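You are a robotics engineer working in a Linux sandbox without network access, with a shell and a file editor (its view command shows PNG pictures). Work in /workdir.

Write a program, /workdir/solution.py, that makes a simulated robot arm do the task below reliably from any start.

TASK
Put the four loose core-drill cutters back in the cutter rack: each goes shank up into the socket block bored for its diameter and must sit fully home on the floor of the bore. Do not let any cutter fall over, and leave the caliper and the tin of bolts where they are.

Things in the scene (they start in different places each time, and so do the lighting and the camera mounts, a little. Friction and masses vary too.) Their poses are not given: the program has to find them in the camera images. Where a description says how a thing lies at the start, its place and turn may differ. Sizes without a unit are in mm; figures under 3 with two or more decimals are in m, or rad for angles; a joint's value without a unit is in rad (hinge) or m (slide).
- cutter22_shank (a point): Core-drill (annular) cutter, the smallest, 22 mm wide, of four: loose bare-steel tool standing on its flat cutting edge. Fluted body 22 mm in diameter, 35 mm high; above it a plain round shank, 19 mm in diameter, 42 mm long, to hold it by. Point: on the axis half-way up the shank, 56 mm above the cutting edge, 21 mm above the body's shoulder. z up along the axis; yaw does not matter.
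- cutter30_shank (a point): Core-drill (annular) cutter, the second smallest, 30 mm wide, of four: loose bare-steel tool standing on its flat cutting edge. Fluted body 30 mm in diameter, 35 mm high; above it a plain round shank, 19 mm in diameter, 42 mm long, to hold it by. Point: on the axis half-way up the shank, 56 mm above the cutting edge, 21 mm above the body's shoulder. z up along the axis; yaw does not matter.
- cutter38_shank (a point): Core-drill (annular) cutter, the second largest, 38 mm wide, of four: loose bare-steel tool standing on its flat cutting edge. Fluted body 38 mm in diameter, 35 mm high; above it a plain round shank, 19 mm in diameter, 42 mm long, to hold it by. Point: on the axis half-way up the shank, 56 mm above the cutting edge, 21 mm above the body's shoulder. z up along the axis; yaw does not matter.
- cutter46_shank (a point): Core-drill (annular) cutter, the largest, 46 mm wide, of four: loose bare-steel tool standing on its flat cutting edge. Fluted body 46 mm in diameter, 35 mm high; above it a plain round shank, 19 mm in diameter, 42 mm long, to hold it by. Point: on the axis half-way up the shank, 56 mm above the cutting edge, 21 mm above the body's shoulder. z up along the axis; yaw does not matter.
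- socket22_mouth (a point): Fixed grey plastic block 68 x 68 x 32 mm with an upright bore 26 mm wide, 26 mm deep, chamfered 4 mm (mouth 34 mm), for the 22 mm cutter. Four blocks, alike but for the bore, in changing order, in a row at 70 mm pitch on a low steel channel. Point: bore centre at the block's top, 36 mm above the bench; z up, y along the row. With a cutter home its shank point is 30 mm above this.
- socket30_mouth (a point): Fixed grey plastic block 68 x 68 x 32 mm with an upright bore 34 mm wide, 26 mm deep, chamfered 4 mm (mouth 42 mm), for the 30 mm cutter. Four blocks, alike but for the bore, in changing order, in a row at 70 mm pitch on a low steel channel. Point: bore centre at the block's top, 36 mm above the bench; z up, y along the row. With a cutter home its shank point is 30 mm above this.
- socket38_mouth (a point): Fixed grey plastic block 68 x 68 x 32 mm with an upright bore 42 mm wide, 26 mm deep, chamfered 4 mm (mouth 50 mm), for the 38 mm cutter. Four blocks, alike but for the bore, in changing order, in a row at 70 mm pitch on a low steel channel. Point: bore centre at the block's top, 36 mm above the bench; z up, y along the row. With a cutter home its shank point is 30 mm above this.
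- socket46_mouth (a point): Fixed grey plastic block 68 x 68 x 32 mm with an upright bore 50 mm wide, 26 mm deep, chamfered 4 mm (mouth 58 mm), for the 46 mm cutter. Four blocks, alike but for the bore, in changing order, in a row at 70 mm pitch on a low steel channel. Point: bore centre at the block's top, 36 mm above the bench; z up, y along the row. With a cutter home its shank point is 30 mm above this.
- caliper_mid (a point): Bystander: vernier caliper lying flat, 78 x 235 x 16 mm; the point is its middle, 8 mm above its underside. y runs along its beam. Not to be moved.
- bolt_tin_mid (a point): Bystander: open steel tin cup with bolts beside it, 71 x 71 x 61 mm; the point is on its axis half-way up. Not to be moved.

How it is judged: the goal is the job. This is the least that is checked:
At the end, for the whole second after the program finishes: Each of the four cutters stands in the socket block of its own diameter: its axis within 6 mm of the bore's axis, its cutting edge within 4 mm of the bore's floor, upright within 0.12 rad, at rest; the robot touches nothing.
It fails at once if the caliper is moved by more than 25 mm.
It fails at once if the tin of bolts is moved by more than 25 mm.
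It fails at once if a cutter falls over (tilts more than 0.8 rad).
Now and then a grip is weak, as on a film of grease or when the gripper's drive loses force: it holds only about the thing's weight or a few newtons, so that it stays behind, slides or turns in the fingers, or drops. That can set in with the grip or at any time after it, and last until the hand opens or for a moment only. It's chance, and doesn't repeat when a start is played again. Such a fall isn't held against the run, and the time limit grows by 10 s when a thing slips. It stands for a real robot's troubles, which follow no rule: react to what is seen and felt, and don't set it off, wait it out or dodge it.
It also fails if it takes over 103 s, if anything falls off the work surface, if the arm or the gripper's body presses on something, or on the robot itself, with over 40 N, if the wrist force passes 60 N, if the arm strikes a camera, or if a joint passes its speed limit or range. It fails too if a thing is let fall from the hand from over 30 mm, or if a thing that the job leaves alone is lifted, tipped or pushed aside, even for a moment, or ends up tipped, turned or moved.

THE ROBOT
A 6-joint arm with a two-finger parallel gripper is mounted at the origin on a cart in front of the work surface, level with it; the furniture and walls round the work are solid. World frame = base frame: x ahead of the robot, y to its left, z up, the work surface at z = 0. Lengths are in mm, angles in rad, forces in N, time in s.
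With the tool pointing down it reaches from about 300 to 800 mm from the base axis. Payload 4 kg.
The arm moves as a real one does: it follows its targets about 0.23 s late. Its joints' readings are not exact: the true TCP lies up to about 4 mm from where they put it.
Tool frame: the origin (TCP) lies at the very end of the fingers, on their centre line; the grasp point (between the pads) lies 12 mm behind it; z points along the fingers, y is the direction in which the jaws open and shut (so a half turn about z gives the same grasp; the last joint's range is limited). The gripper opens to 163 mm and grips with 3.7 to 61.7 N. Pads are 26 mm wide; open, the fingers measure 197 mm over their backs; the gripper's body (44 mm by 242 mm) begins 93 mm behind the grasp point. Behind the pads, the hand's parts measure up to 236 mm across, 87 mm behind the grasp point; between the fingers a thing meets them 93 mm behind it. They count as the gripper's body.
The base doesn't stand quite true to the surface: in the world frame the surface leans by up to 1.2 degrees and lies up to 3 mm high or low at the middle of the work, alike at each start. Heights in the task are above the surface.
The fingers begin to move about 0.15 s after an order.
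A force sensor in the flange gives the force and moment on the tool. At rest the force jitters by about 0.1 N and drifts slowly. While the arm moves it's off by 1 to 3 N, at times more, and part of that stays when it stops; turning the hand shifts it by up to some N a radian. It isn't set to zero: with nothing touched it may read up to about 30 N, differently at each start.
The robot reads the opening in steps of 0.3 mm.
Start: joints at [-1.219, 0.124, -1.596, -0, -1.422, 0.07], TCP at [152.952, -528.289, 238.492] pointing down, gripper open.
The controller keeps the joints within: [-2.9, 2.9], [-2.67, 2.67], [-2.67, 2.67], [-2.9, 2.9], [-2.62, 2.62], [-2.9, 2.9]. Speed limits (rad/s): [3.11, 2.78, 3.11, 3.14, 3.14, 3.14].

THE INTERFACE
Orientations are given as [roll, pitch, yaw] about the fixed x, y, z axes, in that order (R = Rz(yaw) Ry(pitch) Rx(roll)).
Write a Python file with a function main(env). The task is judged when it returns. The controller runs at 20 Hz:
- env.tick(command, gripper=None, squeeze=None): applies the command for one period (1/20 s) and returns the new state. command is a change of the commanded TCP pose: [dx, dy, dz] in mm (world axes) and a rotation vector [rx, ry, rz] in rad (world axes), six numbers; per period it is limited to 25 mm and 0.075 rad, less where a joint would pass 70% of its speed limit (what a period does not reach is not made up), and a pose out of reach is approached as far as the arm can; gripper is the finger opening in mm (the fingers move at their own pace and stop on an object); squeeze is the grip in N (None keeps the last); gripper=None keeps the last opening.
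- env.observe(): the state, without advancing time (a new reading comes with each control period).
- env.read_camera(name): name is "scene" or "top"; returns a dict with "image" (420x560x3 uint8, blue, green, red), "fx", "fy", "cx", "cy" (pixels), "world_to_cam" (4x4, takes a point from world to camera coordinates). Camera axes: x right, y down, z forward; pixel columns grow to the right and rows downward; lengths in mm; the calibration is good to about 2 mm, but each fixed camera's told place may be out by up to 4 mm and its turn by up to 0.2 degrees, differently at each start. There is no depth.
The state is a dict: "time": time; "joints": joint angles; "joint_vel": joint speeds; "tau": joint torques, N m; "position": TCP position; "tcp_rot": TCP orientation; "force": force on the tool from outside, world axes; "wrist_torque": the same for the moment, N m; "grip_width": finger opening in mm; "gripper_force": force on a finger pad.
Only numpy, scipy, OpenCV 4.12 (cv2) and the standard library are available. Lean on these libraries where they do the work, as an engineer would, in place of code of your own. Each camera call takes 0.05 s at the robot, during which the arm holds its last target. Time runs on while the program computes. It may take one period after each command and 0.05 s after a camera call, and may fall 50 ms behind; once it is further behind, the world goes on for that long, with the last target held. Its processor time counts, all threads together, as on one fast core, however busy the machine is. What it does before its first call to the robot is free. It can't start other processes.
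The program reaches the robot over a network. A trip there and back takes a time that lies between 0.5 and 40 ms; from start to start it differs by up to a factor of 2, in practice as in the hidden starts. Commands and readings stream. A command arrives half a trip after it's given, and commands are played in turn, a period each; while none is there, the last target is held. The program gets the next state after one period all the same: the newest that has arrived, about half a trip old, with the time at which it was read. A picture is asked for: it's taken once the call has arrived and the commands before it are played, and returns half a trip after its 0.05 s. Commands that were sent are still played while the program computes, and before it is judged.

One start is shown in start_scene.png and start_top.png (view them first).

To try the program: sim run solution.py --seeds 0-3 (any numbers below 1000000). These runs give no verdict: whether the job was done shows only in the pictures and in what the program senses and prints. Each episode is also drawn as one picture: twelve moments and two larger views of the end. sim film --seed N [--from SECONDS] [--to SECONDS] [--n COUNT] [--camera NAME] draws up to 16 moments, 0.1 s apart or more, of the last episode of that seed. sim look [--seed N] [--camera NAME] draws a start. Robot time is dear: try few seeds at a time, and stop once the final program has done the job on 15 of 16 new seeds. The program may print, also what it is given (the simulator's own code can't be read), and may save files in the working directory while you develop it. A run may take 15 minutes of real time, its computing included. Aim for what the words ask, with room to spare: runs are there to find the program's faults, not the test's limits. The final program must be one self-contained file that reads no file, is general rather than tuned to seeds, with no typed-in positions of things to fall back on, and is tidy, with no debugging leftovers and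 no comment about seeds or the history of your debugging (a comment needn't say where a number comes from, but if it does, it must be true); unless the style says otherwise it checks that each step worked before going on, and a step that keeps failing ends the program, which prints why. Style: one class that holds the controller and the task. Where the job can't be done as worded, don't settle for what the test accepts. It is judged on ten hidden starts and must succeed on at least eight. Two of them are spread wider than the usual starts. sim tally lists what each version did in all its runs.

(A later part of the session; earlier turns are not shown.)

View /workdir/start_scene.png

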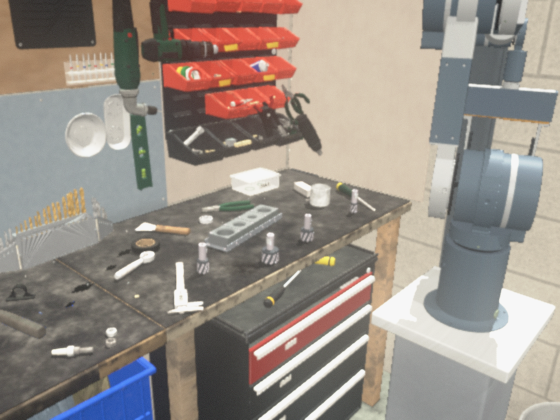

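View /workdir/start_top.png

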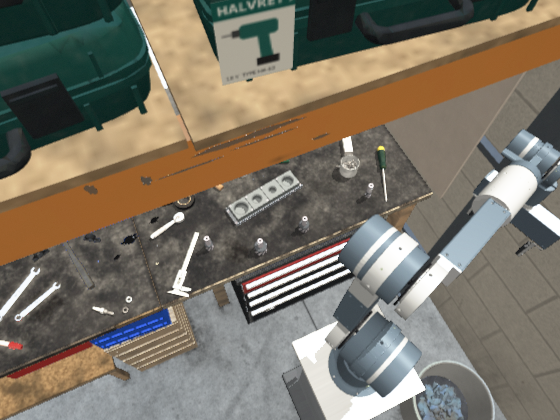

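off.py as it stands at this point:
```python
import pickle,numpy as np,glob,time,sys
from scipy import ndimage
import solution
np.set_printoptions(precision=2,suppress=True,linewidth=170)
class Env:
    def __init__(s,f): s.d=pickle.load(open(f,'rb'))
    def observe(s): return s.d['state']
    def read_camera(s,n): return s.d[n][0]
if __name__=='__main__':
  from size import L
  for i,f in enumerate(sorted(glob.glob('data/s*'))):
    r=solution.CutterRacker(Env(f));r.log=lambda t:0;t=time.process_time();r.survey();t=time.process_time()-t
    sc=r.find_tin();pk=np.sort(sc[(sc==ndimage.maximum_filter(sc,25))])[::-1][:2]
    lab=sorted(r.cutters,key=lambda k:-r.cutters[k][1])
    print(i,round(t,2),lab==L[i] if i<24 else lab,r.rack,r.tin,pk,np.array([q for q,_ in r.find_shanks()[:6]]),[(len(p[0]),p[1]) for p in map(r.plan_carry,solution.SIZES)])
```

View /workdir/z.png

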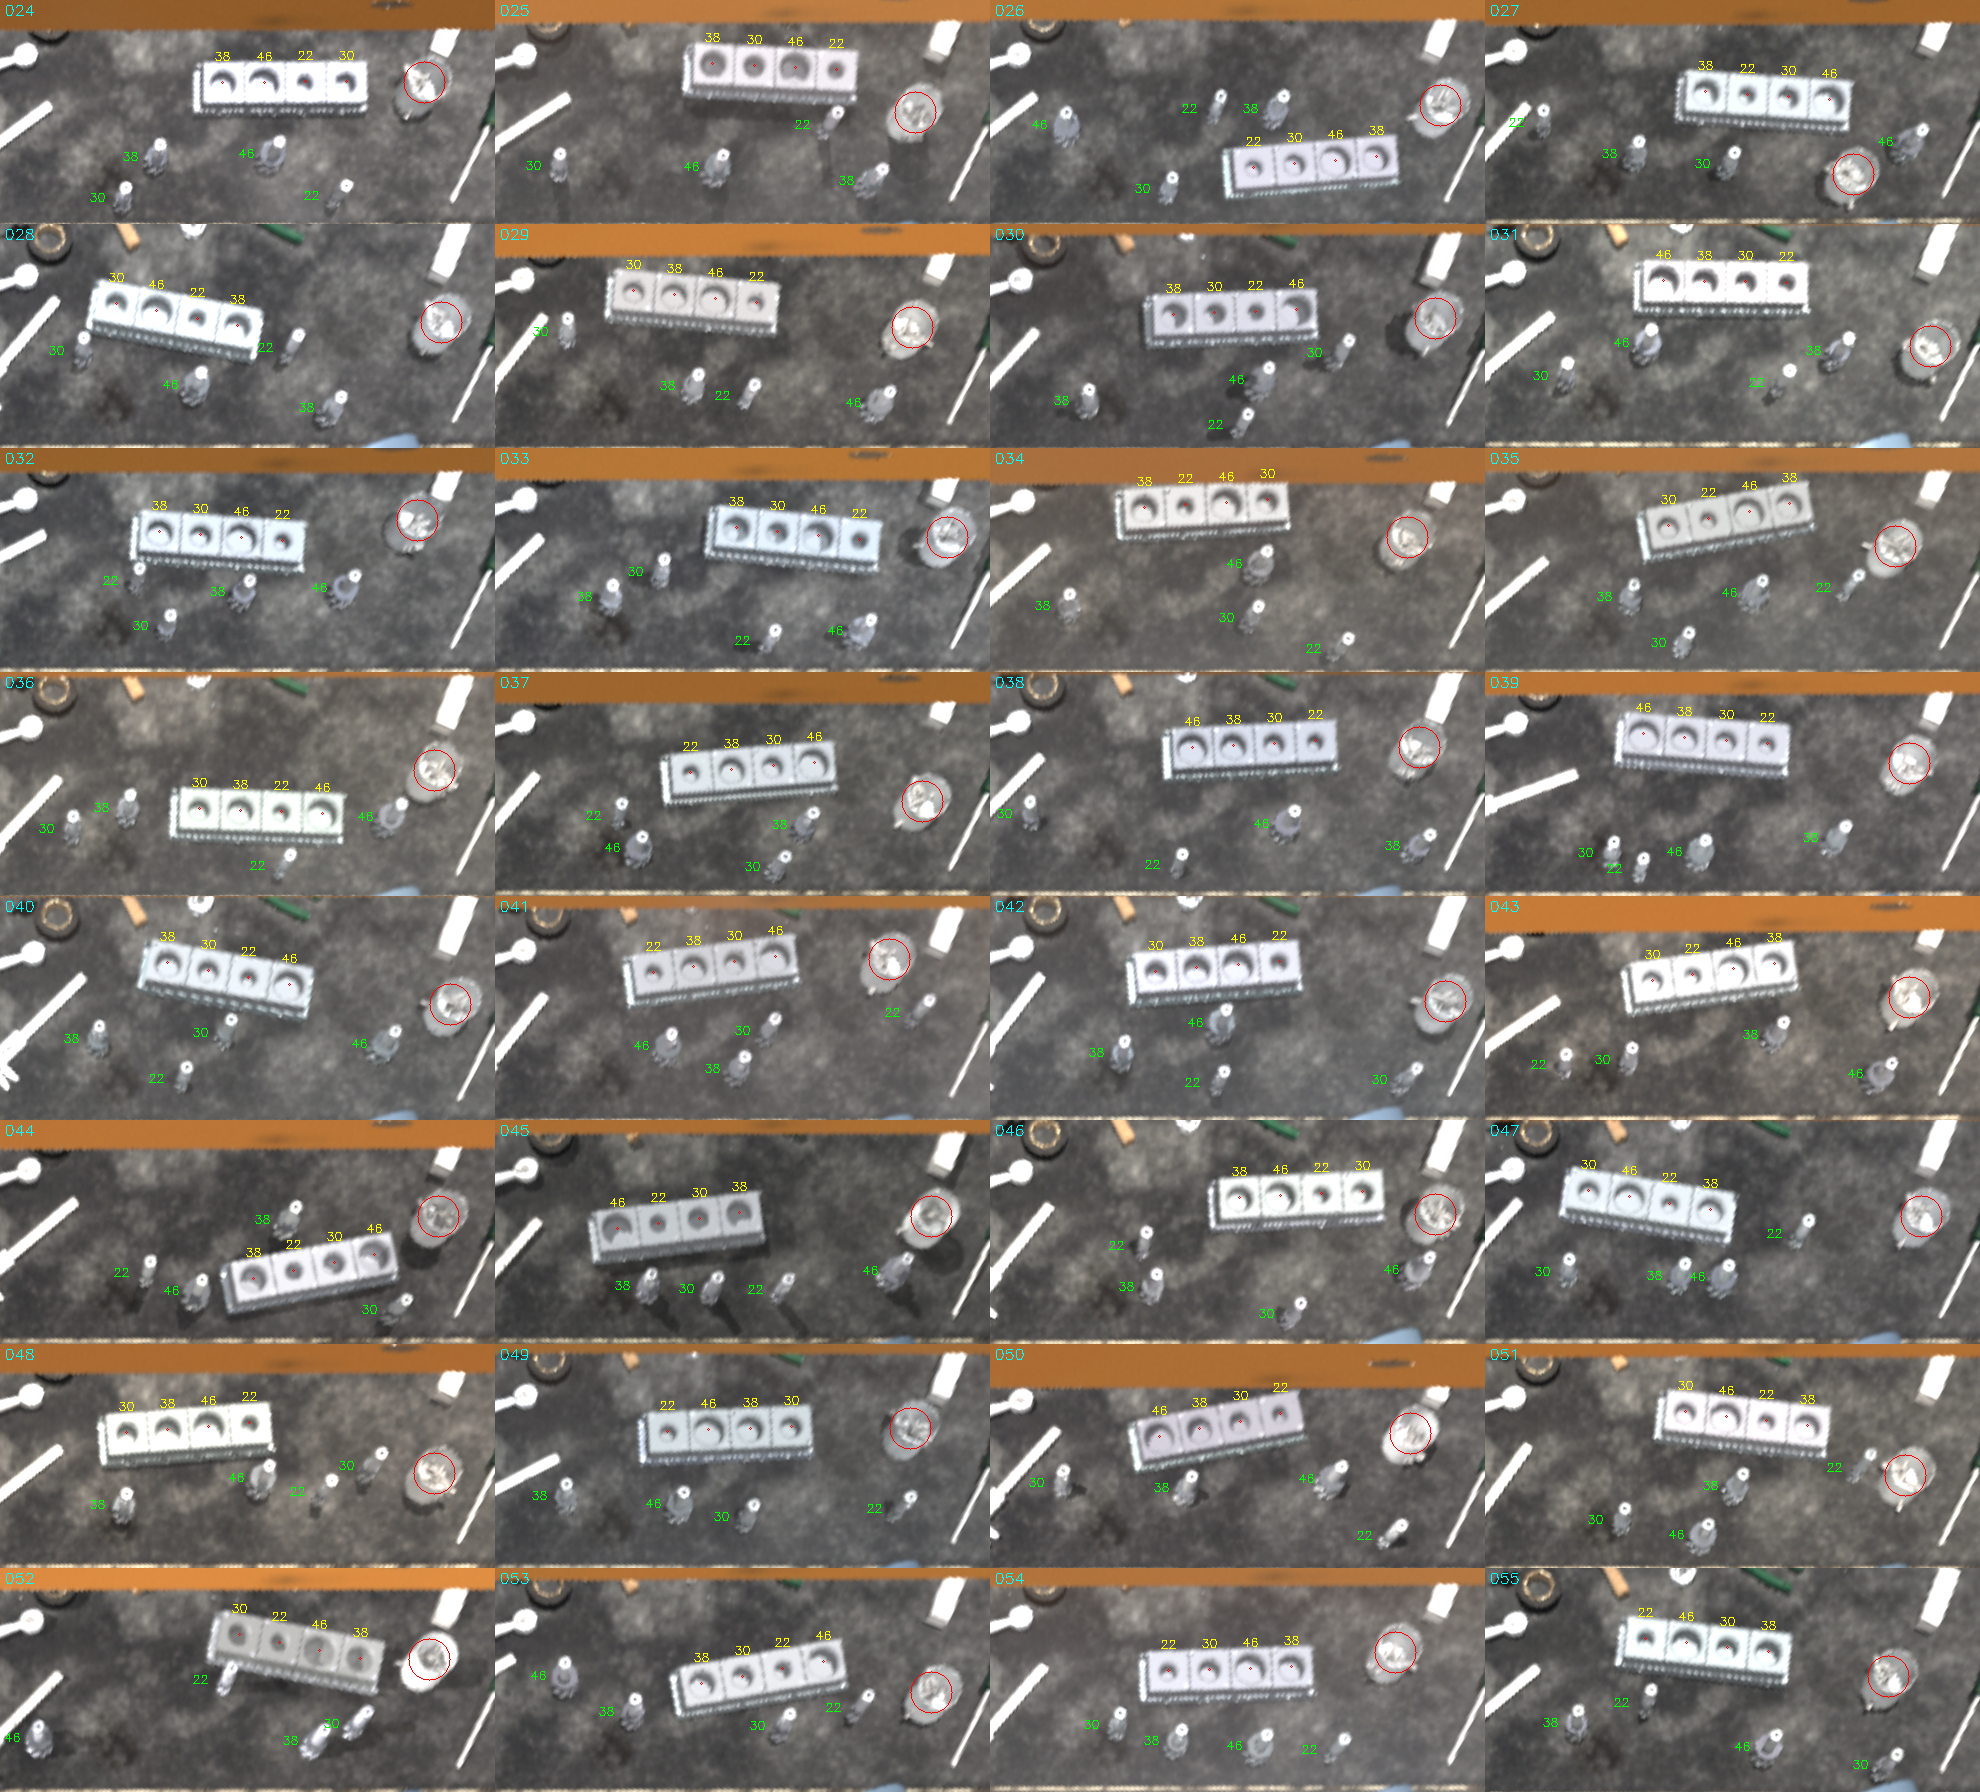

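```bash
cd /workdir; cat > fp.py <<'E'
from off import *
for i,f in enumerate(sorted(glob.glob('data/s*'))):
    r=solution.CutterRacker(Env(f));r.look();r.survey()
    p=r.find_shanks()
    def ft(xy):
        m=r.match_ring(xy,77,1)
        return np.r_[xy,m[1],m[2],r.whiteness('top',r.arc(xy,6.3,77,np.arange(12)*np.pi/6)).mean(),r.whiteness('top',r.arc(xy,6.3,77,np.arange(12)*np.pi/6)).min()]
    if len(p)>4 or i in(20,23,52): print(i,np.min([ft(x) for x in p[:4]],0)[2:],[ft(x) for x in p[4:]])
E
python3 fp.py
```

```text
4 [  0.91  47.08 211.91 192.81] [array([ 491.5 , -495.  ,    0.82,    1.73,   95.73,   90.82])]
5 [  0.94  45.45 230.68 216.3 ] [array([ 496.  , -497.  ,    0.84,    3.07,  107.69,  103.75])]
7 [  0.95  52.15 204.92 183.03] [array([ 505.  , -496.  ,    0.82,    2.08,   90.9 ,   88.1 ])]
8 [  0.93  33.99 223.87 201.09] [array([ 497.5 , -498.  ,    0.82,    1.07,   91.57,   88.9 ]), array([ 444.5 , -476.5 ,    0.82,    0.52,   92.71,   90.66])]
9 [  0.94  32.29 227.62 206.28] [array([ 503.5 , -498.  ,    0.8 ,    2.34,  100.01,   96.78])]
10 [  0.94  42.41 203.86 175.23] [array([ 498.5 , -494.5 ,    0.79,    0.5 ,   91.8 ,   88.47])]
12 [  0.95  73.12 237.98 222.03] [array([ 498.  , -496.5 ,    0.83,    1.88,  101.84,   99.39]), array([ 444.5 , -475.  ,    0.81,    0.4 ,  102.81,  100.09])]
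14 [  0.95  44.74 204.58 187.3 ] [array([ 500.  , -493.  ,    0.81,    0.94,   95.83,   93.31]), array([771.5 ,  91.  ,   0.83,  27.45, 210.31, 178.7 ])]
15 [  0.96  59.91 240.84 232.49] [array([ 498.  , -494.  ,    0.82,    1.64,  108.79,  104.66])]
20 [  0.85  32.67 161.8  114.32] []
21 [  0.94  74.75 211.26 170.24] [array([ 505.  , -496.5 ,    0.82,    0.99,  101.5 ,   97.45])]
23 [  0.93  47.46 184.38 139.08] []
24 [  0.94  34.34 236.13 219.73] [array([ 496.5 , -489.  ,    0.83,    1.01,  103.19,   99.42])]
25 [  0.93  56.68 206.21 177.86] [array([ 498.  , -496.5 ,    0.83,    0.33,   94.01,   91.47])]
26 [  0.95  79.87 198.48 173.85] [array([ 494.5 , -496.  ,    0.83,    0.95,   93.47,   90.44])]
27 [  0.94  67.82 210.58 194.7 ] [array([ 452.5 , -479.  ,    0.82,    0.57,   90.29,   88.85])]
28 [  0.94  43.76 231.91 215.73] [array([771.5 ,  66.5 ,   0.81,  25.63, 213.94, 172.  ]), array([ 501.5 , -492.5 ,    0.77,   -0.22,   98.4 ,   95.5 ])]
30 [  0.94  51.96 210.34 186.57] [array([ 495.5 , -498.  ,    0.8 ,    0.84,   91.67,   88.01])]
31 [  0.92  18.25 242.97 231.88] [array([ 504.  , -496.5 ,    0.82,    0.18,  106.38,  102.69])]
32 [  0.94  49.97 211.67 185.97] [array([ 501.  , -490.5 ,    0.84,    2.07,  101.99,   98.89])]
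34 [  0.94  40.68 220.4  191.49] [array([ 446.  , -482.5 ,    0.81,   -0.6 ,   96.9 ,   94.77])]
36 [  0.92  22.59 222.64 199.6 ] [array([ 495.5 , -499.5 ,    0.81,    2.21,   98.46,   95.17])]
38 [  0.95  62.51 214.7  200.44] [array([ 502.  , -497.  ,    0.82,    1.99,   95.16,   92.73])]
40 [  0.94  54.37 206.83 183.36] [array([765.5 ,  79.  ,   0.8 ,  20.94, 201.96, 163.88]), array([721.5 ,   1.  ,   0.82,  -0.36,  89.69,  85.24])]
41 [  0.92  32.25 204.11 165.41] [array([ 496.  , -495.5 ,    0.82,    1.1 ,   93.52,   90.22])]
43 [  0.96  83.39 215.43 182.77] [array([ 504.5 , -495.  ,    0.82,    1.32,   96.35,   92.06])]
46 [  0.95  79.8  218.48 199.17] [array([ 502.5 , -499.5 ,    0.82,    0.62,   96.22,   92.83])]
51 [  0.92  28.13 198.98 175.72] [array([ 497.  , -496.  ,    0.81,    1.14,   92.31,   89.61])]
52 [  0.9   46.77 205.71 186.88] []
```

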